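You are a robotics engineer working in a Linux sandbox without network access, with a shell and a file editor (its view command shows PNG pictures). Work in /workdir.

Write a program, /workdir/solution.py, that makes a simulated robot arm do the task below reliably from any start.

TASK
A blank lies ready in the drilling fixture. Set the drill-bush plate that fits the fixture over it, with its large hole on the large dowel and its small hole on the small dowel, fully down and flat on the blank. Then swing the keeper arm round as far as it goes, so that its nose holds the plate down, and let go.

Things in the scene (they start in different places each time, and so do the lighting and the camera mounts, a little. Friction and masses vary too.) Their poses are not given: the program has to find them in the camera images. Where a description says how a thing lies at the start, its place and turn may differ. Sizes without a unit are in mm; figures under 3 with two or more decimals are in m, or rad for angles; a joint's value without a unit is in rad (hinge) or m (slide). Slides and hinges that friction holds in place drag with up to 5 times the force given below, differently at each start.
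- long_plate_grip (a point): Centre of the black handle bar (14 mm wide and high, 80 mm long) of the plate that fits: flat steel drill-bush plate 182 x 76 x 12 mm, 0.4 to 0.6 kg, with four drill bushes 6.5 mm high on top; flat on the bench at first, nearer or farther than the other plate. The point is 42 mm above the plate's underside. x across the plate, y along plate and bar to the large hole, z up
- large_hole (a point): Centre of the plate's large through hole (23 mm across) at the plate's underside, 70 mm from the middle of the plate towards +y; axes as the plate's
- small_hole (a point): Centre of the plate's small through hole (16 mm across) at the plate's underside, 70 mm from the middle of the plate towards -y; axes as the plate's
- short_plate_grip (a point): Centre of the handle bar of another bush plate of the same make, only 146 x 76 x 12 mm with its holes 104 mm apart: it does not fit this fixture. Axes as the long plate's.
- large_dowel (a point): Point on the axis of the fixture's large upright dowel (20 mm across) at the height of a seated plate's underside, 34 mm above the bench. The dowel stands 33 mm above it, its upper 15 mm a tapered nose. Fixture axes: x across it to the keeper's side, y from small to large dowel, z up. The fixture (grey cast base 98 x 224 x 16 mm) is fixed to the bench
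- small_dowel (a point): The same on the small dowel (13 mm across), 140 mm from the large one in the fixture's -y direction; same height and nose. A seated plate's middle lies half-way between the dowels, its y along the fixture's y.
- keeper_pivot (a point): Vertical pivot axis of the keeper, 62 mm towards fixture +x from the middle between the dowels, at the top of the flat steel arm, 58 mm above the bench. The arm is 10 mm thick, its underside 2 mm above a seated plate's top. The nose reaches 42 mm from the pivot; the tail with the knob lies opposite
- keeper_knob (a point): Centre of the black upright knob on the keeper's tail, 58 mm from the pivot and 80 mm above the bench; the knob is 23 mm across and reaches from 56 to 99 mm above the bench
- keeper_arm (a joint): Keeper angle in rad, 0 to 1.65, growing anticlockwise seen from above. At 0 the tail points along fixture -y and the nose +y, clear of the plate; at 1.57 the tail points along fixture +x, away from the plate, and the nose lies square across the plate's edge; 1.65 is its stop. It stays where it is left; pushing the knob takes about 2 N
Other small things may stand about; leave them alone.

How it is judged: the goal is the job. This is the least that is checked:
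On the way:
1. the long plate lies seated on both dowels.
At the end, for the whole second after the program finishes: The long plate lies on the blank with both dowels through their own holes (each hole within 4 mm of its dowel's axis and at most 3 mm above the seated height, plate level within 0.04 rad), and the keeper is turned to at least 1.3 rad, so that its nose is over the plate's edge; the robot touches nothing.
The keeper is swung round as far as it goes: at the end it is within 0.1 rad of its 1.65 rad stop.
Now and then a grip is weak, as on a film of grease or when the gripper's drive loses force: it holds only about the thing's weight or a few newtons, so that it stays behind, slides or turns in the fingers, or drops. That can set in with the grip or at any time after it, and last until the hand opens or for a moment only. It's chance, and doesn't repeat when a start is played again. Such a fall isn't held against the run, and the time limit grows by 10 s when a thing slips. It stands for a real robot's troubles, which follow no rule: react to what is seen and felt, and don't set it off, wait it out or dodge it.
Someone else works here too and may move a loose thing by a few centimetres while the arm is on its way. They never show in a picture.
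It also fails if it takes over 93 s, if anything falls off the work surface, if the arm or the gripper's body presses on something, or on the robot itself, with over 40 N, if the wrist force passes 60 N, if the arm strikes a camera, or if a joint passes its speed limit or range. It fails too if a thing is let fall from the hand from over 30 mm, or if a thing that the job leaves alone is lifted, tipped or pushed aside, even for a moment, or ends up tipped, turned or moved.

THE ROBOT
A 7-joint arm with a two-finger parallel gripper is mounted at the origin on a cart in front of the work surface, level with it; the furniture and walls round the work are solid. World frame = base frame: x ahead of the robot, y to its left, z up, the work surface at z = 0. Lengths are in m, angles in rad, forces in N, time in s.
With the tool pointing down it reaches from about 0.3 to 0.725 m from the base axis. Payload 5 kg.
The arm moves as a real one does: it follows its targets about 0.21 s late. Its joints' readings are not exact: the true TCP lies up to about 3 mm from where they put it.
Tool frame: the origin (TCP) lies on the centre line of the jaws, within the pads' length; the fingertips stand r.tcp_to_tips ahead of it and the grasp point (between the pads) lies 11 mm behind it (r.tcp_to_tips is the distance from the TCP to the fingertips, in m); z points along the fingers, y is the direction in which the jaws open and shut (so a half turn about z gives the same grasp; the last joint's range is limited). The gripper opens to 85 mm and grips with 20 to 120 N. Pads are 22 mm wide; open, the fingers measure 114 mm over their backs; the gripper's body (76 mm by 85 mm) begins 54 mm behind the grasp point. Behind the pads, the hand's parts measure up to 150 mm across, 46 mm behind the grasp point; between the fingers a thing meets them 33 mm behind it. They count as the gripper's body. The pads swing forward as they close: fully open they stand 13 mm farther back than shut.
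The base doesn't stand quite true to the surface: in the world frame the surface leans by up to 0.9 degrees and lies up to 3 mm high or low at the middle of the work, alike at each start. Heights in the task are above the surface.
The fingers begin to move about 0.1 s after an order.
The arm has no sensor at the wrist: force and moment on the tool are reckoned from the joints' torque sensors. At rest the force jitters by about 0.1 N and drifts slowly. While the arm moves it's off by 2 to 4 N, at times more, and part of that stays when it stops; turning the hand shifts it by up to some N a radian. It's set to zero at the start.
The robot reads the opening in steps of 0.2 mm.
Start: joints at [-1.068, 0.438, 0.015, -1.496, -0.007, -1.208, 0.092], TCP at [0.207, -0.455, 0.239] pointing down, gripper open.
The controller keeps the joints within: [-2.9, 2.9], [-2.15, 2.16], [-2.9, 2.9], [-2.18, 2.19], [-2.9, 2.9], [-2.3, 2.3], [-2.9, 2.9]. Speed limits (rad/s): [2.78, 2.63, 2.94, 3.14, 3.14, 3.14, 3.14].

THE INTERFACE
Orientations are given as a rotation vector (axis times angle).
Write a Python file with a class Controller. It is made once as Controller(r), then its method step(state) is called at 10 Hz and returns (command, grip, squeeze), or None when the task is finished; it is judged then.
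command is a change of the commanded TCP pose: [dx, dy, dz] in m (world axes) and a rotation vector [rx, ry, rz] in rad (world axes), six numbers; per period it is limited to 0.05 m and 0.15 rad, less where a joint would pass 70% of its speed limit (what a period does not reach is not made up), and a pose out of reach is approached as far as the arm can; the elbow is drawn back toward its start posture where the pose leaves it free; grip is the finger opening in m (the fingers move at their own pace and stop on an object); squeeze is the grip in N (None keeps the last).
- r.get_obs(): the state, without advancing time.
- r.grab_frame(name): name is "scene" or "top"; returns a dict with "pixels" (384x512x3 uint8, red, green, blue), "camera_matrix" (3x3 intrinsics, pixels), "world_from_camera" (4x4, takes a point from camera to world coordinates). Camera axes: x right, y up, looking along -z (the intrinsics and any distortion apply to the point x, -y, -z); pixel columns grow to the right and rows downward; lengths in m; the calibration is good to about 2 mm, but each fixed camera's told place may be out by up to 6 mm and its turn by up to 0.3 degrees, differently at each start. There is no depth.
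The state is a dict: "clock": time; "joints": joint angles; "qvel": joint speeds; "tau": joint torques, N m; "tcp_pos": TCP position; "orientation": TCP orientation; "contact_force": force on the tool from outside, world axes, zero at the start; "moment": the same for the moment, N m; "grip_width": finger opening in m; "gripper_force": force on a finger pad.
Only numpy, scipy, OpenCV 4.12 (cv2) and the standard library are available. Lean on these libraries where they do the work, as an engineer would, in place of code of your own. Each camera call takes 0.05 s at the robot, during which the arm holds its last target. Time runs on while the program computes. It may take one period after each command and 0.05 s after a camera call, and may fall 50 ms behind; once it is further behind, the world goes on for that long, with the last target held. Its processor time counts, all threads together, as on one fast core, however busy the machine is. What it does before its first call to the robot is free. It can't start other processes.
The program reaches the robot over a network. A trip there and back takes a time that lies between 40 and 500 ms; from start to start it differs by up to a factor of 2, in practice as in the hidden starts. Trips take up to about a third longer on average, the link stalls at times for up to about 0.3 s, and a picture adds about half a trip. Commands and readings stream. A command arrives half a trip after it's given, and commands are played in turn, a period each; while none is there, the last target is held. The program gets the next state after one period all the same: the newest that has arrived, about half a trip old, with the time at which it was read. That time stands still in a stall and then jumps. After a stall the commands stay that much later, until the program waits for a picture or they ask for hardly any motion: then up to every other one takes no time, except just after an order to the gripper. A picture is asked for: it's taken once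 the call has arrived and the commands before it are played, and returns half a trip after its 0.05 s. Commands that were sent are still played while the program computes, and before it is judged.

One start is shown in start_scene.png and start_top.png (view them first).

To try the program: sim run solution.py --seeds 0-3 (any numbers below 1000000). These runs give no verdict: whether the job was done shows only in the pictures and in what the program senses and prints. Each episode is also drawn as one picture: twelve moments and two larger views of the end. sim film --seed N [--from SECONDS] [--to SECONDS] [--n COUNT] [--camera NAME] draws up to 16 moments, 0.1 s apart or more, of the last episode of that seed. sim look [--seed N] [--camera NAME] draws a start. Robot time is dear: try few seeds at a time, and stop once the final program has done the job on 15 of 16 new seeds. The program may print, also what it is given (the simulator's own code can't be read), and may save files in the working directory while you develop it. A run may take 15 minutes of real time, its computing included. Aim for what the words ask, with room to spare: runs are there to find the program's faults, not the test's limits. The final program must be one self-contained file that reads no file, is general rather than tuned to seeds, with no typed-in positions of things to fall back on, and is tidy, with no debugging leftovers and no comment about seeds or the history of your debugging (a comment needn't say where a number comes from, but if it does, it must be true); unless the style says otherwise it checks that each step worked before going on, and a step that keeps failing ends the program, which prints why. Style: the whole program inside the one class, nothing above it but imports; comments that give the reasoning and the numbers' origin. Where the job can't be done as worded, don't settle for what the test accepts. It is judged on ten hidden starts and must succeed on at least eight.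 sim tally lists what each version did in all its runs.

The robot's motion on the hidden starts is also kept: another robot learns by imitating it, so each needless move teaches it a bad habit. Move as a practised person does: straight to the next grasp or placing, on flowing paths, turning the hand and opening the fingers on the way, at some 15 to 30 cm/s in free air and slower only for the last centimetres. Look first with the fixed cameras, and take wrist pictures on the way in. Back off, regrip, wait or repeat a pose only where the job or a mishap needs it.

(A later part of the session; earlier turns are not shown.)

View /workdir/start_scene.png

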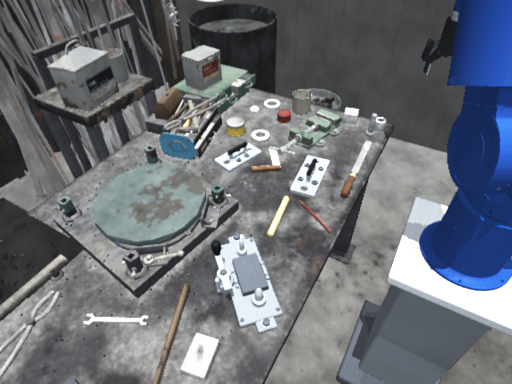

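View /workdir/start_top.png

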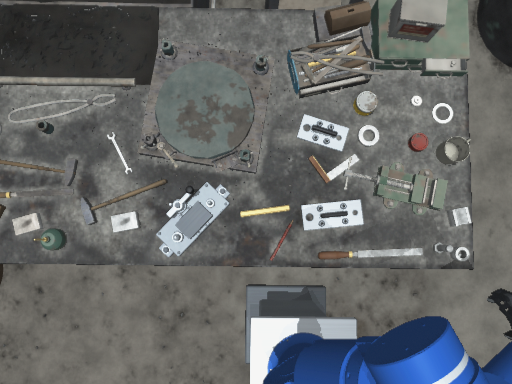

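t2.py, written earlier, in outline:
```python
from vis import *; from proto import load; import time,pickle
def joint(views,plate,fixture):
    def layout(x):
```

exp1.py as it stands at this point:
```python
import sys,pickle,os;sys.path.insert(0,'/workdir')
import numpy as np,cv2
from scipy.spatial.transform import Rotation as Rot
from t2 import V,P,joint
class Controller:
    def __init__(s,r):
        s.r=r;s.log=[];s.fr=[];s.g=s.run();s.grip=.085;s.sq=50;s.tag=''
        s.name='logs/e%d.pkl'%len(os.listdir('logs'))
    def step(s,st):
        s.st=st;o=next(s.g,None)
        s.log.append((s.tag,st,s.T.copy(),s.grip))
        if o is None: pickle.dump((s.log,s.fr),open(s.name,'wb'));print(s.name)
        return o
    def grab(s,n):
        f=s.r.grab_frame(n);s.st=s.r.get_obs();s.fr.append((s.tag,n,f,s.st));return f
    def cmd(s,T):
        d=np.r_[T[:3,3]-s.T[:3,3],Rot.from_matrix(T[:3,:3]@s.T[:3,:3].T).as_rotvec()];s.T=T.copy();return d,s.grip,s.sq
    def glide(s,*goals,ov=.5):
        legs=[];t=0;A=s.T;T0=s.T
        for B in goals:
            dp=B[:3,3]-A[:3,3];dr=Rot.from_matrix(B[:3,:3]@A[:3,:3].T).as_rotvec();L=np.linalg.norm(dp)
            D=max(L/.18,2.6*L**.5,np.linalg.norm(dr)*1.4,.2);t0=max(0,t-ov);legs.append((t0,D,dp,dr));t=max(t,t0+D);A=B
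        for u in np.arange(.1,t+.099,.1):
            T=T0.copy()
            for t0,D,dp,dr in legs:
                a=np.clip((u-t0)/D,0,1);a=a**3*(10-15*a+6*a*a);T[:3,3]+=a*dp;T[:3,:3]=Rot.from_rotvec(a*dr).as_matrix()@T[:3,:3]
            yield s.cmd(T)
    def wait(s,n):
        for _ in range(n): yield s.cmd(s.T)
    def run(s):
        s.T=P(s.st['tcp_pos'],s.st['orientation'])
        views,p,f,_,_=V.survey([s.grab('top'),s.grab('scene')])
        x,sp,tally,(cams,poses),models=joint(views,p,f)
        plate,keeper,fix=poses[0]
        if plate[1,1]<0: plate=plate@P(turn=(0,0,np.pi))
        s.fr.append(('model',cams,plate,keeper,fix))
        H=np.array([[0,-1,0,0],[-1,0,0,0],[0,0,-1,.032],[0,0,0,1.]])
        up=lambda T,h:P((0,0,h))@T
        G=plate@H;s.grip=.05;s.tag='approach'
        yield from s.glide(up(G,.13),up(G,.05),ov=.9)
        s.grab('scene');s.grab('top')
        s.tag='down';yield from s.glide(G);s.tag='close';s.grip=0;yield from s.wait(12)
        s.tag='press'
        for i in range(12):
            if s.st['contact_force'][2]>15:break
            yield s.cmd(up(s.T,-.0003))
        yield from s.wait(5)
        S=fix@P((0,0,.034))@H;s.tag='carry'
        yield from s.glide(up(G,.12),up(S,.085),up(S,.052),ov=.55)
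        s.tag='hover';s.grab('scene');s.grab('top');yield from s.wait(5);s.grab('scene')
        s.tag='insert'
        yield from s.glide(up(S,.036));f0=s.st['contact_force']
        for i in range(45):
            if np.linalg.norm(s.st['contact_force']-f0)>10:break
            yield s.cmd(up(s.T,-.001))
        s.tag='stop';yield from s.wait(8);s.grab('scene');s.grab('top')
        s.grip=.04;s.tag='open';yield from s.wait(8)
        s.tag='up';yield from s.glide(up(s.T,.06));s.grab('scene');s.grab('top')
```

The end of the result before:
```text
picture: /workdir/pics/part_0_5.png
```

```bash
cd /workdir; python3 - <<'E'
s=open('exp1.py').read()
s=s.replace("s.name='logs/e%d.pkl'%len(os.listdir('logs'))","s.name='logs/e%d.pkl'%len(os.listdir('logs'));s.f=open(s.name,'wb');s.nf=0")
s=s.replace("        if o is None: pickle.dump((s.log,s.fr),open(s.name,'wb'));print(s.name)","        pickle.dump((s.log[-1],s.fr[s.nf:]),s.f);s.f.flush();s.nf=len(s.fr)")
s=s.replace("up(S,.036));f0","up(S,.036));yield from s.wait(3);f0").replace("range(45)","range(80)").replace("up(s.T,-.001)","up(s.T,-.001 if i<30 else -.0003)").replace("s.sq=50","s.sq=30")
open('exp1.py','w').write(s)
E
cat > rd.py <<'E'
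import pickle,numpy as np,sys
np.set_printoptions(suppress=True,linewidth=200)
def read(n):
    f=open(n,'rb');L=[];F=[]
    while 1:
        try:a,b=pickle.load(f)
        except Exception:return L,F
        L.append(a);F+=b
if __name__=='__main__':
    L,F=read(sys.argv[1])
    for tag,st,T,g in L:
        if len(sys.argv)>2 and tag not in sys.argv[2:]:continue
        print('%-8s %.2f'%(tag,st['clock']),(T[:3,3]*1e3).round(1),((st['tcp_pos']-T[:3,3])*1e3).round(1),st['contact_force'].round(1),st['moment'].round(2),'%.1f %.1f %.0f q7=%.2f'%(g*1e3,st['grip_width']*1e3,st['gripper_force'],st['joints'][6]))
E
sim run exp1.py --seeds 5-5; python3 rd.py logs/e0.pkl
```

```text
seed 5: ran (19.62 s, 0.44 s of it while the program computed)
  peaks (forces smoothed over 0.04 s; joint_speed as a share of its limit): {'wrist_N': 56.43, 'joint_speed': 0.43}
seed 5 drawn, picture: /workdir/pics/film_18_5.png
1 run
approach 0.00 [ 207.5 -454.3  238.7] [-0.2 -0.2  0.1] [0. 0. 0.] [-0.  0.  0.] 50.0 85.5 0 q7=0.09
approach 1.24 [ 208.6 -452.7  238.4] [-1.3 -1.9  0.4] [-0.1 -0.2 -0. ] [-0.04  0.02  0.  ] 50.0 85.5 0 q7=0.09
approach 1.34 [ 211.3 -448.8  237.5] [-4.  -5.8  1.3] [-0.1 -0.1 -0. ] [-0.04  0.03 -0.  ] 50.0 85.5 0 q7=0.09
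approach 1.46 [ 216.1 -441.8  236. ] [ -8.8 -12.8   2.8] [-0.1 -0.2 -0. ] [-0.06  0.02 -0.01] 50.0 80.9 0 q7=0.09
approach 1.56 [ 223.2 -431.3  233.7] [-15.9 -23.3   5.1] [-0.1 -0.2 -0. ] [-0.07  0.05  0.01] 50.0 67.5 0 q7=0.09
approach 1.66 [ 232.8 -417.3  230.7] [-25.1 -36.9   8. ] [ 0.5 -1.2  0. ] [-0.35 -0.17 -0.21] 50.0 52.8 0 q7=0.10
approach 1.75 [ 244.7 -399.9  226.9] [-34.9 -51.2  10.1] [-0.8 -1.8  1.2] [-0.28  0.06 -0.06] 50.0 50.0 0 q7=0.11
approach 1.86 [ 258.8 -379.3  222.4] [-44.4 -65.4  12.6] [ 1.3 -2.2  0.9] [-0.44 -0.55 -0.46] 50.0 50.0 0 q7=0.14
approach 1.94 [ 274.8 -356.   217.4] [-55.8 -81.7  16.9] [-0.2 -0.8  0.4] [-0.14 -0.04 -0.08] 50.0 50.0 0 q7=0.17
approach 2.06 [ 292.1 -330.7  211.9] [-64.3 -94.5  20.3] [ 1.  -2.5 -0.3] [-0.77 -0.29 -0.44] 50.0 50.0 0 q7=0.22
approach 2.15 [ 310.4 -303.9  206.1] [ -73.2 -107.8   23.1] [ 0.6 -2.7 -0. ] [-0.77 -0.23 -0.42] 50.0 50.0 0 q7=0.28
approach 2.27 [ 329.1 -276.6  200.2] [ -77.2 -114.    24.4] [ 2.  -1.   0.4] [-0.17 -0.75 -0.44] 50.0 50.0 0 q7=0.38
approach 2.36 [ 347.7 -249.4  194.2] [ -82.3 -121.8   26.2] [ 0.8 -2.5 -1.3] [-0.9  -0.13 -0.44] 50.0 50.0 0 q7=0.47
approach 2.45 [ 365.7 -223.1  188.5] [ -85.3 -126.7   27.4] [ 1.5 -0.7  1.2] [ 0.03 -0.67 -0.3 ] 50.0 50.0 0 q7=0.58
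approach 2.56 [ 382.5 -198.5  183.1] [ -83.1 -124.    27.1] [ 0.5 -1.2 -1. ] [-0.46 -0.   -0.24] 50.0 50.0 0 q7=0.71
approach 2.65 [ 397.7 -176.2  174.4] [ -81.5 -122.    30.7] [ 1.5 -2.1  0.6] [-0.56 -0.57 -0.52] 50.0 50.0 0 q7=0.83
approach 2.75 [ 411.  -156.8  158.3] [ -76.5 -114.6   41.2] [ 1.1 -0.3 -0.4] [-0.12 -0.29 -0.19] 50.0 50.0 0 q7=0.96
approach 2.86 [ 422.1 -140.7  136.5] [ -67.8 -102.8   59.1] [ 0.8 -1.1 -0.1] [-0.35 -0.22 -0.28] 50.0 50.0 0 q7=1.11
approach 2.95 [ 430.7 -128.1  113.7] [-60.1 -92.6  78.8] [1.2 0.8 0.4] [ 0.2  -0.32  0.02] 50.0 50.0 0 q7=1.22
approach 3.06 [ 436.9 -119.    95.7] [-48.2 -76.1  89.6] [ 3.5 -0.8  0.1] [-0.31 -0.94 -0.47] 50.0 50.0 0 q7=1.35
approach 3.16 [ 440.8 -113.2   86.2] [-37.2 -60.6  87.4] [ 2.  -1.3  1.2] [-0.37 -0.68 -0.42] 50.0 50.0 0 q7=1.46
approach 3.26 [ 442.9 -110.3   84.1] [-26.5 -45.1  72.5] [0.5 0.7 0.2] [ 0.14 -0.04  0.06] 50.0 50.0 0 q7=1.55
approach 3.36 [ 443.5 -109.4   83.9] [-17.2 -30.6  52.3] [ 3.4 -1.  -0.4] [-0.4  -0.9  -0.46] 50.0 50.0 0 q7=1.62
approach 3.46 [ 443.5 -109.3   83.8] [-10.1 -18.5  32.5] [ 2.5 -0.7 -1. ] [-0.26 -0.6  -0.29] 50.0 50.0 0 q7=1.67
down     3.56 [ 443.5 -109.3   81.9] [-5.3 -8.9 19.2] [ 2.4 -0.1 -0.9] [-0.12 -0.63 -0.22] 50.0 50.0 0 q7=1.71
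down     4.26 [ 443.5 -109.3   72.6] [-0.4 -0.5 11.9] [ 2.  -1.1  0.1] [-0.34 -0.61 -0.31] 50.0 50.0 0 q7=1.76
down     4.35 [ 443.5 -109.3   57.3] [-0.2 -0.3 27.1] [ 1.7 -1.3  0.4] [-0.37 -0.59 -0.32] 50.0 50.0 0 q7=1.76
down     4.46 [ 443.5 -109.3   42.8] [ 0.1 -0.3 41.3] [ 2.1 -0.4  1.4] [-0.04 -0.92 -0.19] 50.0 50.0 0 q7=1.76
down     4.55 [ 443.5 -109.3   34.9] [ 1.4 -0.3 47.8] [ 2.2 -2.   0.8] [-0.59 -0.78 -0.51] 50.0 50.0 0 q7=1.76
down     4.66 [ 443.5 -109.3   33.8] [ 5.  -0.8 43.1] [ 4.1 -0.9  0.4] [-0.25 -1.05 -0.34] 50.0 50.0 0 q7=1.76
close    4.76 [ 443.5 -109.3   33.8] [ 4.9 -0.8 31.7] [ 3.1 -0.9  0.6] [-0.27 -0.9  -0.32] 0.0 50.0 0 q7=1.76
close    4.85 [ 443.5 -109.3   33.8] [ 1.5 -0.5 18.7] [ 2.1 -0.1 -0.4] [-0.02 -0.67 -0.14] 0.0 50.0 0 q7=1.76
close    4.96 [ 443.5 -109.3   33.8] [-1.1 -0.3  6.8] [ 2.1  0.3 -0. ] [ 0.15 -0.85 -0.05] 0.0 50.0 0 q7=1.76
close    5.07 [ 443.5 -109.3   33.8] [-1.  -0.3  2. ] [2.8 0.4 0.1] [ 0.18 -1.   -0.05] 0.0 44.1 0 q7=1.75
close    5.17 [ 443.5 -109.3   33.8] [ 0.1 -0.3  1.5] [ 2.5 -0.5  1. ] [-0.08 -0.99 -0.2 ] 0.0 29.2 0 q7=1.75
close    5.26 [ 443.5 -109.3   33.8] [ 0.2 -0.1  1.3] [-1.3  1.4  4.9] [ 0.28 -0.33 -0.16] 0.0 15.5 2 q7=1.75
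close    5.36 [ 443.5 -109.3   33.8] [ 0.4 -0.2  1.4] [-0.7  0.2 17. ] [-0.05 -0.16 -0.32] 0.0 13.4 33 q7=1.75
close    5.46 [ 443.5 -109.3   33.8] [ 0.4 -0.2  1.4] [-0.4 -5.3 16.9] [-1.11 -0.12 -0.38] 0.0 13.4 33 q7=1.75
close    5.55 [ 443.5 -109.3   33.8] [ 0.4 -0.2  1.4] [ 0.9 -2.8 15.6] [-0.69 -0.38 -0.45] 0.0 13.4 33 q7=1.75
close    5.66 [ 443.5 -109.3   33.8] [ 0.4 -0.2  1.4] [ 2.6 -0.6 13.3] [-0.41 -0.59 -0.5 ] 0.0 13.4 32 q7=1.75
close    5.73 [ 443.5 -109.3   33.8] [ 0.3 -0.2  1.4] [ 4.6 -1.4 12.1] [-0.54 -1.03 -0.52] 0.0 13.4 32 q7=1.75
close    5.86 [ 443.5 -109.3   33.8] [ 0.3 -0.2  1.4] [ 3.4  0.7 12.6] [-0.2  -0.74 -0.53] 0.0 13.4 32 q7=1.75
press    5.95 [ 443.5 -109.3   33.5] [ 0.3 -0.2  1.7] [ 5.5  0.5 10.2] [-0.17 -1.18 -0.46] 0.0 13.4 32 q7=1.75
press    6.06 [ 443.5 -109.3   33.2] [ 0.2 -0.3  2. ] [6.  0.2 6.4] [-0.2  -1.37 -0.48] 0.0 13.4 31 q7=1.75
press    6.16 [ 443.5 -109.3   32.9] [ 0.  -0.5  2.3] [ 4.4 -0.2  3.9] [-0.27 -0.99 -0.48] 0.0 13.4 31 q7=1.75
press    6.26 [ 443.5 -109.3   32.9] [-0.  -0.5  2.2] [ 7.3  3.4 30.5] [ 0.31 -1.41 -0.43] 0.0 13.4 35 q7=1.75
press    6.36 [ 443.5 -109.3   32.9] [-0.  -0.6  2.2] [ 6.5  2.7 28.7] [ 0.2  -1.32 -0.44] 0.0 13.4 34 q7=1.75
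press    6.46 [ 443.5 -109.3   32.9] [-0.  -0.6  2.2] [ 4.   5.6 43. ] [ 0.76 -0.84 -0.32] 0.0 13.4 36 q7=1.74
press    6.55 [ 443.5 -109.3   32.9] [-0.1 -0.6  2.2] [ 6.5  5.6 46.5] [ 0.76 -1.34 -0.34] 0.0 13.4 37 q7=1.74
press    6.65 [ 443.5 -109.3   32.9] [-0.  -0.6  2.1] [ 5.   6.6 50.9] [ 0.88 -1.03 -0.41] 0.0 13.4 37 q7=1.74
carry    6.76 [ 443.5 -109.3   34.3] [-0.  -0.6  0.8] [ 4.1  7.  55.8] [ 0.95 -0.98 -0.45] 0.0 13.4 38 q7=1.74
carry    6.84 [ 443.5 -109.3   42.1] [-0.  -0.6 -7. ] [ 5.8  6.7 54. ] [ 0.91 -1.23 -0.44] 0.0 13.4 38 q7=1.74
carry    6.96 [ 443.5 -109.3   58.1] [ -0.1  -0.6 -23. ] [ 8.2  6.2 54.4] [ 0.83 -1.7  -0.38] 0.0 13.4 38 q7=1.74
carry    7.06 [ 443.5 -109.3   80.5] [ -0.   -0.6 -45.4] [ 6.2  6.8 53.4] [ 0.91 -1.22 -0.37] 0.0 13.4 38 q7=1.74
carry    7.15 [ 443.5 -108.4  105.3] [ -0.1  -1.6 -70.2] [ 6.4  5.4 44.3] [ 0.65 -1.25 -0.44] 0.0 13.4 37 q7=1.74
carry    7.27 [ 443.6 -105.   127.9] [ -1.9  -4.6 -92. ] [ 3.7 -2.3 -6.4] [-0.73 -0.78 -0.55] 0.0 13.4 30 q7=1.74
carry    7.35 [443.7 -98.3 144. ] [  -6.6  -10.6 -102.4] [ 0.6 -0.4 -8.4] [-0.2  -0.25 -0.22] 0.0 13.4 30 q7=1.74
carry    7.46 [443.9 -87.3 151.9] [ -5.6 -21.3 -92. ] [ 3.  -0.4 -6.5] [-0.09 -0.92 -0.2 ] 0.0 13.4 30 q7=1.74
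carry    7.56 [444.2 -71.9 153.2] [ -4.  -35.7 -71. ] [ 2.8 -1.5 -6.3] [-0.44 -0.73 -0.38] 0.0 13.4 30 q7=1.74
carry    7.66 [444.6 -52.1 152.9] [ -2.9 -53.5 -47.9] [ 1.9 -1.6 -4.7] [-0.4  -0.61 -0.31] 0.0 13.4 30 q7=1.74
carry    7.75 [445.  -28.1 152.5] [ -2.4 -73.9 -29.3] [ 1.9 -1.4 -4.5] [-0.37 -0.58 -0.3 ] 0.0 13.4 30 q7=1.75
carry    7.86 [445.5  -0.6 152. ] [ -3.  -95.  -13.6] [ 2.5 -1.5 -5.3] [-0.42 -0.61 -0.35] 0.0 13.4 30 q7=1.75
carry    7.96 [446.1  29.9 151.5] [  -3.8 -115.8   -4.8] [ 1.7 -2.  -5.9] [-0.41 -0.52 -0.29] 0.0 13.4 30 q7=1.75
carry    8.06 [446.7  62.4 150.9] [  -0.1 -130.2    0.4] [ 2.3 -1.7 -5. ] [-0.43 -0.55 -0.32] 0.0 13.4 30 q7=1.76
carry    8.17 [447.3  95.9 150.3] [   1.7 -139.     2.2] [ 0.3 -2.1 -5. ] [-0.56 -0.08 -0.35] 0.0 13.4 30 q7=1.76
carry    8.26 [448.  129.5 149.8] [   0.7 -150.1    2.4] [ 1.4 -1.  -6.7] [-0.3  -0.27 -0.25] 0.0 13.4 30 q7=1.77
carry    8.35 [448.6 162.2 149.2] [   0.7 -157.6    2.7] [ 2.7 -1.7 -5.6] [-0.42 -0.84 -0.48] 0.0 13.4 30 q7=1.77
carry    8.46 [449.1 192.9 148.7] [   0.4 -155.3    2.7] [ 1.5  0.2 -6.3] [ 0.06 -0.35 -0.07] 0.0 13.4 30 q7=1.78
carry    8.56 [449.7 220.9 148.2] [  -2.2 -151.5    2.6] [ 2.7 -0.7 -6.3] [-0.23 -0.91 -0.49] 0.0 13.4 30 q7=1.78
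carry    8.66 [450.1 245.3 147.8] [  -1.9 -143.     4.7] [-0.5  0.4 -4.4] [ 0.27 -0.03  0.1 ] 0.0 13.4 30 q7=1.79
carry    8.75 [450.5 265.7 147.4] [  -0.7 -132.8    5.8] [ 0.2 -0.7 -4.8] [-0.18 -0.06 -0.12] 0.0 13.4 30 q7=1.79
carry    8.86 [450.8 281.7 145.4] [  -0.6 -114.2    7.1] [ 1.2 -1.5 -6.1] [-0.6  -0.29 -0.42] 0.0 13.4 30 q7=1.79
carry    8.97 [451.  293.2 136.2] [ -0.7 -93.5  15.4] [ 1.5 -1.3 -5.7] [-0.53 -0.46 -0.46] 0.0 13.4 30 q7=1.78
carry    9.06 [451.1 300.5 123.3] [ -0.6 -76.2  27.7] [ 0.8  0.4 -5.7] [-0.01 -0.23 -0.16] 0.0 13.4 30 q7=1.78
carry    9.13 [451.2 304.2 115. ] [ -0.6 -61.9  35.6] [ 0.5 -0.4 -4.6] [-0.07 -0.24 -0.19] 0.0 13.4 30 q7=1.77
carry    9.26 [451.2 305.3 113.7] [ -0.1 -38.1  35.1] [ 0.5 -0.  -4.8] [-0.11 -0.16 -0.16] 0.0 13.4 30 q7=1.76
carry    9.36 [451.2 305.4 113.7] [  0.3 -23.3  29.3] [ 1.   0.8 -3.9] [ 0.16 -0.28 -0.13] 0.0 13.4 30 q7=1.76
hover    9.46 [451.2 305.4 113.7] [ -2.1 -15.4  18.8] [-0.8 -1.6 -5.5] [-0.42  0.12 -0.06] 0.0 13.4 30 q7=1.75
hover    10.15 [451.2 305.4 113.7] [ 1.  -0.9  1.3] [ 2.1 -1.4 -6.8] [-0.65 -0.5  -0.39] 0.0 13.4 30 q7=1.74
hover    10.25 [451.2 305.4 113.7] [ 0.3 -0.6  0.6] [ 0.8 -0.8 -6.2] [-0.34 -0.21 -0.22] 0.0 13.4 30 q7=1.74
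hover    10.36 [451.2 305.4 113.7] [-0.2 -0.2  0.3] [ 1.1 -1.3 -5.8] [-0.39 -0.4  -0.35] 0.0 13.4 30 q7=1.73
hover    10.45 [451.2 305.4 113.7] [ 0.1 -0.3  0.5] [ 0.5  0.2 -5.8] [ 0.04 -0.13 -0.08] 0.0 13.4 30 q7=1.73
insert   10.55 [451.2 305.4 111. ] [ 0.5 -0.5  3.4] [ 0.9  0.4 -6.2] [ 0.01 -0.24 -0.14] 0.0 13.4 30 q7=1.73
insert   10.91 [451.2 305.4 102.6] [ 0.2 -0.3 11.6] [ 0.5 -0.7 -4.7] [-0.04 -0.23 -0.15] 0.0 13.4 30 q7=1.72
insert   11.01 [451.2 305.4  97.8] [ 0.2 -0.3 16.4] [ 0.6 -0.7 -5. ] [-0.09 -0.23 -0.17] 0.0 13.4 30 q7=1.72
insert   11.12 [451.2 305.4  97.7] [-0.1 -0.3 16.2] [ 0.8 -0.6 -5.9] [-0.27 -0.22 -0.19] 0.0 13.4 30 q7=1.72
insert   11.22 [451.2 305.4  97.7] [ 0.7  0.3 14.7] [ 1.6 -1.1 -5. ] [-0.3  -0.51 -0.38] 0.0 13.4 30 q7=1.72
insert   11.32 [451.2 305.4  97.7] [ 2.   0.9 11.2] [ 1.9 -0.8 -5.4] [-0.25 -0.56 -0.41] 0.0 13.4 30 q7=1.72
insert   11.43 [451.2 305.4  97.7] [2.5 1.3 5.8] [ 0.6  0.2 -5.5] [ 0.14 -0.18 -0.08] 0.0 13.4 30 q7=1.72
insert   11.53 [451.2 305.4  96.7] [1.6 0.8 3.3] [ 0.  -0.2 -6.7] [-0.17  0.02 -0.04] 0.0 13.4 30 q7=1.71
insert   11.62 [451.2 305.4  95.7] [0.6 0.2 3. ] [ 0.5  0.3 -5.2] [ 0.23 -0.25 -0.11] 0.0 13.4 30 q7=1.71
insert   11.72 [451.2 305.4  94.7] [ 0.4 -0.   4. ] [ 0.1  0.2 -4.7] [ 0.22 -0.08 -0.01] 0.0 13.4 30 q7=1.71
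insert   11.82 [451.2 305.4  93.7] [ 0.2 -0.3  5. ] [-1.3 -0.4 -5.1] [-0.04  0.36  0.2 ] 0.0 13.4 30 q7=1.71
insert   11.93 [451.2 305.4  92.7] [-0.3 -0.7  5. ] [ 0.4 -0.3 -6. ] [-0.14 -0.09 -0.09] 0.0 13.4 30 q7=1.70
insert   12.02 [451.2 305.4  91.7] [-0.7 -1.   4.7] [ 0.8 -0.2 -4.6] [ 0.14 -0.33 -0.18] 0.0 13.4 30 q7=1.70
insert   12.11 [451.2 305.4  90.7] [-1.1 -1.3  4.4] [ 1.1 -1.3 -5.7] [-0.43 -0.33 -0.3 ] 0.0 13.4 30 q7=1.70
insert   12.22 [451.2 305.4  89.7] [-1.3 -1.5  4.3] [ 1.6  0.2 -5.3] [ 0.11 -0.53 -0.3 ] 0.0 13.4 30 q7=1.70
insert   12.33 [451.2 305.4  88.7] [-1.5 -1.4  4.2] [-1.1 -0.5 -5.4] [-0.22  0.26  0.07] 0.0 13.4 30 q7=1.70
insert   12.42 [451.2 305.4  87.7] [-0.9 -1.   4.8] [ 0.3 -1.  -5.3] [-0.27 -0.11 -0.18] 0.0 13.4 30 q7=1.69
insert   12.53 [451.2 305.4  86.7] [-0.3 -0.6  5. ] [-0.8 -0.5 -5.4] [-0.2   0.22 -0.01] 0.0 13.4 30 q7=1.69
insert   12.62 [451.2 305.4  85.7] [-0.2 -0.5  5.2] [-0.9 -0.9 -3.9] [-0.1   0.13 -0.08] 0.0 13.4 30 q7=1.69
insert   12.72 [451.2 305.4  84.7] [-0.2 -0.4  5.1] [-0.9 -0.2 -4.3] [ 0.02  0.17 -0.07] 0.0 13.4 30 q7=1.69
insert   12.82 [451.2 305.4  83.7] [-0.1 -0.3  5.2] [-2.3  0.3 -3.2] [0.34 0.52 0.15] 0.0 13.4 30 q7=1.69
insert   12.92 [451.2 305.4  82.7] [-0.1 -0.3  5.3] [-1.4  0.8 -3.8] [ 0.34  0.25 -0.07] 0.0 13.4 30 q7=1.69
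insert   13.01 [451.2 305.4  81.7] [-0.1 -0.2  5.4] [-1.8  0.8 -3.6] [ 0.32  0.37 -0.08] 0.0 13.4 30 q7=1.69
insert   13.13 [451.2 305.4  80.7] [-0.2 -0.1  5.1] [-3.2  1.  -5.5] [-0.02  0.79 -0.07] 0.0 13.4 30 q7=1.68
insert   13.22 [451.2 305.4  79.7] [-0.2 -0.1  5.2] [-2.6  1.2 -4.6] [ 0.23  0.55 -0.18] 0.0 13.4 30 q7=1.68
insert   13.32 [451.2 305.4  78.7] [-0.2 -0.1  5.2] [-2.   1.3 -4.8] [ 0.16  0.34 -0.39] 0.0 13.4 30 q7=1.68
insert   13.40 [451.2 305.4  77.7] [-0.2 -0.1  5.5] [-3.7  1.7 -4.6] [ 0.25  0.86 -0.11] 0.0 13.4 30 q7=1.68
insert   13.52 [451.2 305.4  76.7] [-0.2 -0.1  5.4] [-4.4  2.4 -5.5] [0.29 1.11 0.02] 0.0 13.4 30 q7=1.68
insert   13.60 [451.2 305.4  75.7] [-0.2 -0.1  5.5] [-3.6  3.  -4.6] [ 0.63  0.8  -0.09] 0.0 13.4 30 q7=1.68
insert   13.72 [451.2 305.4  74.7] [-0.2 -0.   5.3] [-4.2  2.1 -4.7] [ 0.3   1.   -0.07] 0.0 13.4 30 q7=1.68
insert   13.82 [451.2 305.4  73.7] [-0.2 -0.   5.3] [-3.2  3.4 -5. ] [ 0.65  0.68 -0.2 ] 0.0 13.4 30 q7=1.68
insert   13.93 [451.2 305.4  72.7] [-0.3  0.   5.3] [-3.9  2.6 -3.3] [ 0.73  0.78 -0.11] 0.0 13.4 30 q7=1.67
insert   14.02 [451.2 305.4  71.7] [-0.3 -0.   5.3] [-3.7  2.7 -2.5] [ 0.91  0.68 -0.14] 0.0 13.4 30 q7=1.67
insert   14.12 [451.2 305.4  70.7] [-0.3  0.   5.3] [-4.7  2.7 -3.2] [ 0.76  0.98 -0.03] 0.0 13.4 30 q7=1.67
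insert   14.22 [451.2 305.4  69.7] [-0.3  0.1  5.3] [-4.4  3.3 -3.1] [ 0.93  0.89 -0.06] 0.0 13.4 30 q7=1.67
insert   14.32 [451.2 305.4  68.7] [-0.3  0.1  5.3] [-4.5  3.  -4.5] [ 0.54  0.98 -0.12] 0.0 13.4 30 q7=1.67
insert   14.43 [451.2 305.4  67.7] [-0.3  0.1  5.3] [-5.4  2.7 -4.3] [ 0.5   1.2  -0.01] 0.0 13.4 30 q7=1.67
insert   14.52 [451.2 305.4  67.4] [-0.3  0.1  4.7] [-5.9  3.1 -3.5] [0.73 1.3  0.07] 0.0 13.4 30 q7=1.67
insert   14.60 [451.2 305.4  67.1] [-0.3  0.1  4.2] [-6.2  3.5 -4.6] [0.68 1.44 0.09] 0.0 13.4 30 q7=1.67
stop     14.72 [451.2 305.4  67.1] [-0.5  0.2  3. ] [-10.8   4.    5. ] [0.75 2.08 0.05] 0.0 13.4 31 q7=1.67
stop     14.82 [451.2 305.4  67.1] [-0.9  0.2  2.5] [-16.1   2.6  27.1] [0.74 2.68 0.01] 0.0 13.4 34 q7=1.67
stop     14.93 [451.2 305.4  67.1] [-0.9  0.2  2.5] [-17.1   1.8  27.9] [0.64 2.84 0.01] 0.0 13.4 34 q7=1.67
stop     15.03 [451.2 305.4  67.1] [-0.9  0.1  2.4] [-20.3   2.4  39.4] [0.73 3.49 0.04] 0.0 13.4 36 q7=1.67
stop     15.12 [451.2 305.4  67.1] [-0.9  0.1  2.4] [-21.2   1.4  40.1] [0.51 3.7  0.07] 0.0 13.4 36 q7=1.66
stop     15.22 [451.2 305.4  67.1] [-0.9  0.1  2.4] [-21.5   1.4  40.8] [0.5  3.77 0.08] 0.0 13.4 36 q7=1.66
stop     15.26 [451.2 305.4  67.1] [-0.9  0.1  2.4] [-21.8   1.5  41.3] [0.52 3.79 0.08] 0.0 13.4 36 q7=1.66
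stop     15.43 [451.2 305.4  67.1] [-0.9  0.1  2.4] [-22.1   1.2  41.8] [0.46 3.87 0.07] 0.0 13.4 36 q7=1.66
open     15.53 [451.2 305.4  67.1] [-0.9  0.1  2.4] [-22.5   1.2  42.4] [0.45 3.94 0.07] 40.0 13.4 36 q7=1.66
open     16.27 [451.2 305.4  67.1] [-0.9  0.1  2.4] [-23.4   0.6  43.2] [0.33 4.13 0.08] 40.0 13.4 36 q7=1.66
open     16.38 [451.2 305.4  67.1] [-0.9  0.1  2.4] [-23.4   0.6  43.2] [0.29 4.13 0.08] 40.0 13.4 36 q7=1.66
open     16.48 [451.2 305.4  67.1] [0.2 0.6 2.1] [ 1.3 -2.7  1.8] [-0.39 -0.38 -0.28] 40.0 18.1 0 q7=1.66
open     16.57 [451.2 305.4  67.1] [0.9 0.3 1.2] [ 1.6 -0.3  0.9] [ 0.11 -0.49 -0.27] 40.0 32.8 0 q7=1.66
open     16.67 [451.2 305.4  67.1] [ 0.8 -0.2  0.7] [0.4 0.7 0.9] [ 0.43 -0.18 -0.02] 40.0 39.9 0 q7=1.66
open     16.77 [451.2 305.4  67.1] [ 0.8 -0.3  0.6] [ 0.2 -0.2  1.4] [ 0.21 -0.16 -0.06] 40.0 39.9 0 q7=1.66
open     16.88 [451.2 305.4  67.1] [ 0.9 -0.6  0.6] [-0.6 -0.4  1.6] [0.2  0.07 0.08] 40.0 39.9 0 q7=1.66
up       16.98 [451.2 305.4  68.9] [ 0.9 -0.7 -1.2] [-0.2 -0.5  1.3] [ 0.12 -0.02  0.01] 40.0 39.9 0 q7=1.66
up       17.07 [451.2 305.4  78.1] [  0.7  -0.6 -10.3] [-0.9 -0.8  0.6] [-0.13  0.27  0.12] 40.0 39.9 0 q7=1.66
up       17.15 [451.2 305.4  93.9] [  0.4  -0.3 -26.1] [-0.5 -1.1  1.3] [-0.08  0.08  0.02] 40.0 39.9 0 q7=1.66
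up       17.27 [451.2 305.4 110.9] [  0.2  -0.1 -43.1] [-0.1 -0.2  0.3] [ 0.07 -0.04 -0.02] 40.0 39.9 0 q7=1.66
up       17.38 [451.2 305.4 122.9] [  1.1   0.6 -54.5] [ 1.   0.2 -0. ] [-0.04 -0.12 -0.06] 40.0 39.9 0 q7=1.66
up       17.48 [451.2 305.4 127. ] [ -1.1  -1.2 -56.5] [-0.3 -0.1 -2. ] [-0.16  0.11  0.02] 40.0 39.9 0 q7=1.65
up       17.57 [451.2 305.4 127.1] [ -1.9  -2.  -46.3] [ 0.7 -0.5 -1.3] [-0.17 -0.24 -0.18] 40.0 39.9 0 q7=1.65
up       17.68 [451.2 305.4 127.1] [ -0.   -0.9 -28.9] [ 0.1 -0.1 -1.3] [-0.31  0.09 -0.02] 40.0 39.9 0 q7=1.65
```

```bash
cd /workdir; cat > t3.py <<'E'
from t2 import *; from rd import read
from scipy.spatial.transform import Rotation as Rot
L,F=read('logs/e0.pkl')
_,cams,plate,keeper,fix=F[2];cams=dict(zip(('top','scene'),cams))
pr=V._prism
def view(fr,shift=np.zeros(3)):
    tag,n,f,st=fr;v=V._view(f);v['camera']=cams[n];T=P(st['tcp_pos']+shift,st['orientation']);w=st['grip_width']*500
    for part in (pr(0,0,0,-45,8,13,w+16),pr(0,0,0,-110,-35,20,w+42),pr(0,0,0,-300,-65,42)): V._cover(v['hidden'],v,v['camera'],T,part)
    return v,T
print([(f[0],f[1]) for f in F[3:]])
S=fix@P((0,0,.034));ims=[]
def show(T):
    return (T[:3,3]*1e3).round(1),(Rot.from_matrix(T[:3,:3]).as_rotvec()*1e3).round(0)
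print(show(plate),show(fix),show(np.linalg.inv(fix)@keeper))
for idx,T0 in(((3,4),plate),((7,6),S@P((0,0,.052))),((8,9),S),((10,11),S)):
    vs=[view(F[i])[0] for i in idx];tcp=view(F[idx[0]])[1]
    for sub in (vs[:1],vs[1:],vs):
        x,sp,t=V._fit(sub,[V.plate_model],lambda x:([v['camera'] for v in sub],[[T0@P(x[:3],x[3:])]]*2),[.008,.008,.005,.03,.03,.03],(4,3,2,1.5,1.5))
        print(F[idx[0]][0],(x*1e3).round(1),(sp*1e3).round(1),t.ravel())
    T=T0@P(x[:3],x[3:]);print('  in tool',show(np.linalg.inv(T)@tcp)[0])
    ims.append(np.vstack([draw(v,v['camera'],[T],[V.plate_model],T,55,5) for v in vs]))
cv2.imwrite('pics/a.png',np.hstack(ims))
E
python3 t3.py
```

View /workdir/pics/a.png

```text
[('approach', 'scene'), ('approach', 'top'), ('hover', 'scene'), ('hover', 'top'), ('hover', 'scene'), ('stop', 'scene'), ('stop', 'top'), ('up', 'scene'), ('up', 'top')]
(array([ 443.4, -109.8,    1.9]), array([ -15.,    0., -343.])) (array([451. , 304.4,  -4.3]), array([-13.,   8., 635.])) (array([62.,  0.,  0.]), array([ -0.,   0., 194.]))
approach [  0.3  -0.2  -0.5 -12.   -8.6   4. ] [ 2.4  3.3  3.4  8.4 11.3  8.5] [179. 194.]
approach [-0.8  0.  -0.  -0.1 -0.   2. ] [ 3.   1.4  5.  30.  30.  28.1] [6. 7.]
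approach [  0.1   0.1  -0.2 -11.4  -8.7   5.1] [ 0.9  1.1  1.2  7.  11.1  7.8] [180. 194.   6.   7.]
  in tool [-0.6 -3.7 84.7]
hover [ 1.3  2.5  3.7  3.7  1.1 -2.9] [ 0.4  1.9  2.6 21.6 15.   6. ] [118. 127.]
hover [  0.5  -5.4   0.4 -11.9  -2.   -3.2] [ 0.9  0.5  4.5 23.8 27.3 11.2] [79. 81.]
hover [  0.8  -5.3  -5.3 -29.3   3.7  -0.5] [ 0.3  0.4  1.1 18.3 14.8  3.4] [114. 126.  79.  79.]
  in tool [-1.6  3.4 37.9]
stop [ 1.4  2.   8.   5.3 -6.1  0.2] [ 0.4  2.   2.9 22.7 14.4  6.5] [116. 127.]
stop [ 0.6 -2.3  0.5 -4.1  1.4  6.7] [ 0.9  0.5  4.6 27.1 27.8 10.8] [72. 82.]
stop [ 1.  -2.3  2.1 -3.8 -2.1 -0.2] [ 0.3  0.4  1.2 19.4 15.7  3.7] [111. 125.  71.  80.]
  in tool [-1.7  2.7 37.7]
up [1.7 2.2 8.5 4.1 1.9 6. ] [ 0.3  1.9  2.8 13.8 10.2  4.3] [148. 172.]
up [ 0.9 -2.1  0.7 -4.5  1.6  2. ] [ 0.9  0.5  4.6 24.  27.7 10.6] [75. 84.]
up [ 1.  -2.   2.3 -2.8  9.4  0.8] [ 0.2  0.4  0.8 12.1  9.6  3.2] [142. 167.  75.  83.]
  in tool [-2.1 -0.  93.7]
```

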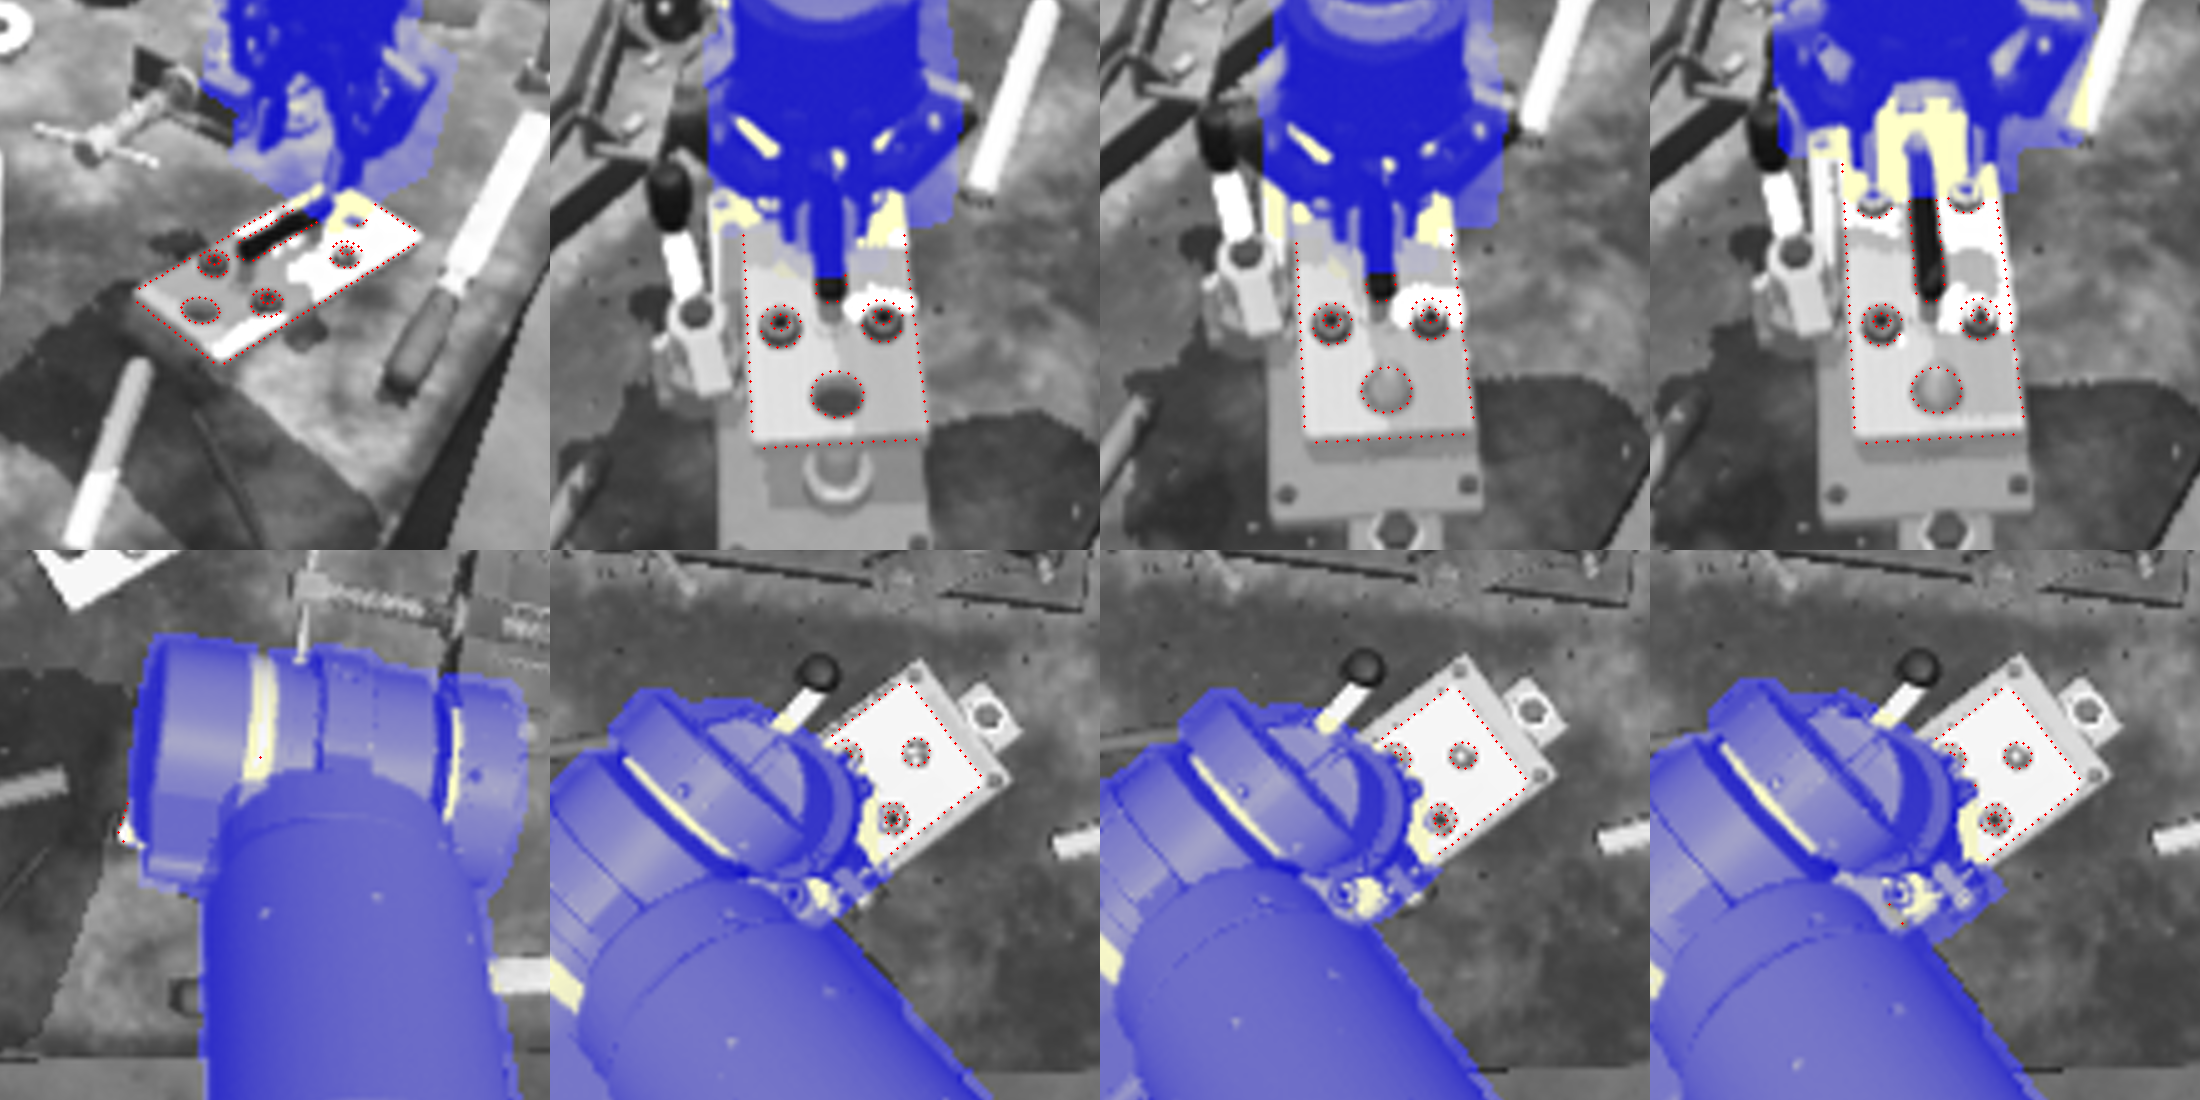

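```bash
cd /workdir; cat > t4.py <<'E'
from t2 import *
d=load(0)
def tri(a,b):
    A=[];B=[]
    for f,u in((d['top'],(np.array(a)+.5)/6-.5+(130,90)),(d['scene'],(np.array(b)+.5)/6-.5+(170,120))):
        T=f['world_from_camera'];r=T[:3,:3]@(np.linalg.solve(f['camera_matrix'],[*u,1])*[1,-1,-1]);r/=np.linalg.norm(r);M=np.eye(3)-np.outer(r,r);A.append(M);B.append(M@T[:3,3])
    return np.linalg.solve(sum(A),sum(B)).round(3)
print('vice bar',tri((1375,440),(600,113)),tri((1347,625),(745,152)),'post',tri((740,425),(270,368)),'crank',tri((322,497),(45,772)),'knob',tri((353,705),(293,800)))
R={}
for k in range(16):
    d=load(k);views,p,f,_,_=V.survey([d['top'],d['scene']])
    if p[1,1]<0:p=p@P(turn=(0,0,np.pi))
    x,sp,tally,(cams,poses),models=joint(views,p,f)
    for v in range(2):
        mask=views[v]['hidden'].copy()
        for m,model in enumerate(models):
            for i,part in enumerate(model):
                if not part['tone']: V._cover(mask,views[v],cams[v],poses[v][m],part);continue
                pts,px,n,db=V._edges(views[v],cams[v],poses[v][m],[part],mask)
                if not len(pts):continue
                o=np.arange(-2,2.01,.1);s=V._slopes(views[v],px,n,o);sh=o[s.argmax(1)];ok=(s.max(1)>12)&(abs(sh)<1.9)
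                c=part['top'].mean(0);q=pts-c;ext=np.ptp(part['top'],axis=0)+1e-9;q=q/ext
                side=np.where(abs(q[:,0])>abs(q[:,1]),(q[:,0]<0)*1,2+(q[:,1]<0))
                for j in range(4):R.setdefault((v,m,i,tuple((c*1e3).round())),[[],[],[],[]])[j]+=list(sh[ok&(side==j)]*-part['tone'])
print('outward px: +x -x +y -y')
for k,v in R.items():print(k[:3],np.array(k[3]),[('%.2f/%.2f'%(np.median(a),np.std(a)) if a else '-') for a in v])
E
python3 t4.py
```

```text
vice bar [ 0.635 -0.143  0.015] [ 0.537 -0.122  0.04 ] post [0.629 0.18  0.092] crank [0.598 0.386 0.061] knob [0.493 0.364 0.091]
outward px: +x -x +y -y
(0, 0, 0) [ 0.  0. 45.] ['0.10/0.30', '0.20/0.33', '0.00/0.50', '-0.10/0.24']
(0, 0, 1) [-23. -36.  18.] ['-0.10/0.73', '-0.10/0.77', '-0.20/0.25', '-0.10/0.55']
(0, 0, 2) [-23.  36.  18.] ['0.05/0.65', '-0.20/0.53', '-0.30/0.50', '0.00/0.57']
(0, 0, 3) [ 23. -36.  18.] ['0.00/0.58', '-0.25/0.67', '-0.30/0.63', '0.00/0.77']
(0, 0, 4) [23. 36. 18.] ['0.00/0.27', '-0.25/0.51', '-0.10/0.74', '-0.10/0.59']
(0, 0, 5) [-23. -36.  18.] ['-1.35/0.93', '0.10/0.76', '0.20/0.38', '-1.40/0.95']
(0, 0, 6) [-23.  36.  18.] ['-1.50/0.68', '0.10/0.85', '0.25/0.69', '-1.50/0.87']
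(0, 0, 7) [ 23. -36.  18.] ['-1.30/0.88', '0.20/0.70', '0.25/0.54', '-1.50/0.86']
(0, 0, 8) [23. 36. 18.] ['-1.40/0.77', '0.00/0.81', '0.10/0.76', '-1.45/0.89']
(0, 0, 9) [-0. 70. 12.] ['-0.10/0.22', '0.00/0.20', '0.00/0.22', '0.00/0.25']
(0, 0, 10) [ -0. -70.  12.] ['-0.10/0.22', '0.00/0.22', '0.00/0.17', '-0.20/0.27']
(0, 0, 11) [ 0. -0. 12.] ['0.10/0.23', '0.10/0.23', '-0.00/0.23', '0.10/0.25']
(0, 1, 0) [ -0. -58.  99.] ['-0.20/0.32', '-0.90/0.92', '-0.50/0.48', '-0.10/0.48']
(0, 1, 1) [-0.  0. 64.] ['-0.20/0.19', '-0.10/0.33', '-0.30/0.24', '-0.10/0.26']
(0, 1, 3) [ 0. 27. 58.] ['0.20/0.15', '-0.30/0.25', '-0.10/0.18', '-']
(0, 1, 4) [  0. -30.  58.] ['-0.00/0.16', '-0.10/0.19', '-', '-']
(0, 2, 3) [ 0.  0. 34.] ['0.30/0.35', '0.20/0.37', '0.00/0.53', '0.10/0.36']
(0, 2, 4) [ -33. -101.   17.] ['-0.40/0.28', '0.10/0.21', '-0.15/0.32', '-0.10/0.28']
(0, 2, 5) [-33. 101.  17.] ['-0.20/0.27', '-0.10/0.23', '0.10/0.21', '0.05/0.31']
(0, 2, 6) [  49. -101.   17.] ['-0.45/0.41', '0.25/0.30', '0.00/0.26', '-0.10/0.35']
(0, 2, 7) [ 49. 101.  17.] ['-0.50/0.38', '0.00/0.38', '0.20/0.27', '-0.35/0.27']
(0, 2, 8) [  -0. -122.   18.] ['-0.20/0.25', '-0.30/0.28', '-0.20/0.25', '-0.20/0.23']
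(0, 2, 9) [ -0. 122.  18.] ['0.00/0.27', '-0.40/0.43', '0.10/0.26', '-0.60/0.45']
(0, 2, 12) [ 8.  0. 16.] ['-0.60/0.26', '-0.20/0.23', '-0.20/0.18', '-0.40/0.20']
(1, 0, 0) [ 0.  0. 45.] ['-0.30/0.34', '0.10/0.40', '0.10/0.23', '-0.30/0.24']
(1, 0, 1) [-23. -36.  18.] ['-0.15/0.56', '1.30/0.77', '-', '0.00/0.26']
(1, 0, 2) [-23.  36.  18.] ['-0.20/0.29', '-0.10/0.60', '-0.40/0.72', '0.10/0.22']
(1, 0, 4) [23. 36. 18.] ['-0.10/0.23', '0.10/0.69', '0.05/0.74', '0.00/0.26']
(1, 0, 5) [-23. -36.  18.] ['-1.10/0.72', '0.00/0.50', '0.10/0.21', '-1.10/0.33']
(1, 0, 6) [-23.  36.  18.] ['-0.95/0.67', '0.00/0.53', '-0.10/0.23', '-1.00/0.46']
(1, 0, 8) [23. 36. 18.] ['-1.20/0.67', '-0.20/0.53', '-0.10/0.26', '-1.00/0.29']
(1, 0, 9) [-0. 70. 12.] ['-0.60/0.40', '-0.30/0.31', '-0.20/0.22', '-0.90/0.33']
(1, 0, 10) [ -0. -70.  12.] ['-0.85/0.38', '-0.05/0.67', '0.20/0.23', '-0.95/0.26']
(1, 0, 11) [ 0. -0. 12.] ['0.40/0.23', '0.20/0.44', '-0.60/0.75', '0.10/0.25']
(1, 1, 0) [ -0. -58.  99.] ['-0.40/0.38', '-0.60/0.76', '0.40/0.91', '-0.40/0.43']
(1, 1, 1) [-0.  0. 64.] ['-0.30/0.31', '-0.40/0.39', '-0.70/0.25', '-0.10/0.22']
(1, 1, 3) [ 0. 27. 58.] ['0.50/0.33', '-0.00/0.56', '-1.00/0.53', '-']
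(1, 1, 4) [  0. -30.  58.] ['0.40/0.28', '-0.10/0.26', '-', '-']
(1, 2, 3) [ 0.  0. 34.] ['0.40/0.41', '0.00/0.53', '0.30/0.41', '-0.40/0.40']
(1, 2, 4) [ -33. -101.   17.] ['-0.60/0.24', '-0.30/0.26', '-0.55/0.27', '-0.20/0.26']
(1, 2, 5) [-33. 101.  17.] ['-0.50/0.27', '0.20/0.26', '-0.35/0.35', '-0.30/0.26']
(1, 2, 6) [  49. -101.   17.] ['-0.50/0.28', '-0.40/0.42', '-0.60/0.24', '-0.10/0.30']
(1, 2, 7) [ 49. 101.  17.] ['-0.20/0.29', '0.05/0.32', '-0.25/0.27', '0.05/0.23']
(1, 2, 8) [  -0. -122.   18.] ['-0.40/0.61', '-0.30/0.61', '-1.40/0.27', '-0.80/0.00']
(1, 2, 9) [ -0. 122.  18.] ['-0.25/0.44', '-0.20/0.56', '-0.85/0.32', '0.70/0.43']
(1, 2, 12) [ 8.  0. 16.] ['-0.30/0.29', '-0.00/0.31', '-1.20/0.44', '-0.00/0.22']
(1, 0, 7) [ 23. -36.  18.] ['-1.00/0.61', '0.00/0.70', '0.00/0.23', '-1.10/0.20']
(1, 0, 3) [ 23. -36.  18.] ['0.10/0.49', '-0.10/0.64', '-0.30/0.00', '-0.10/0.24']
```

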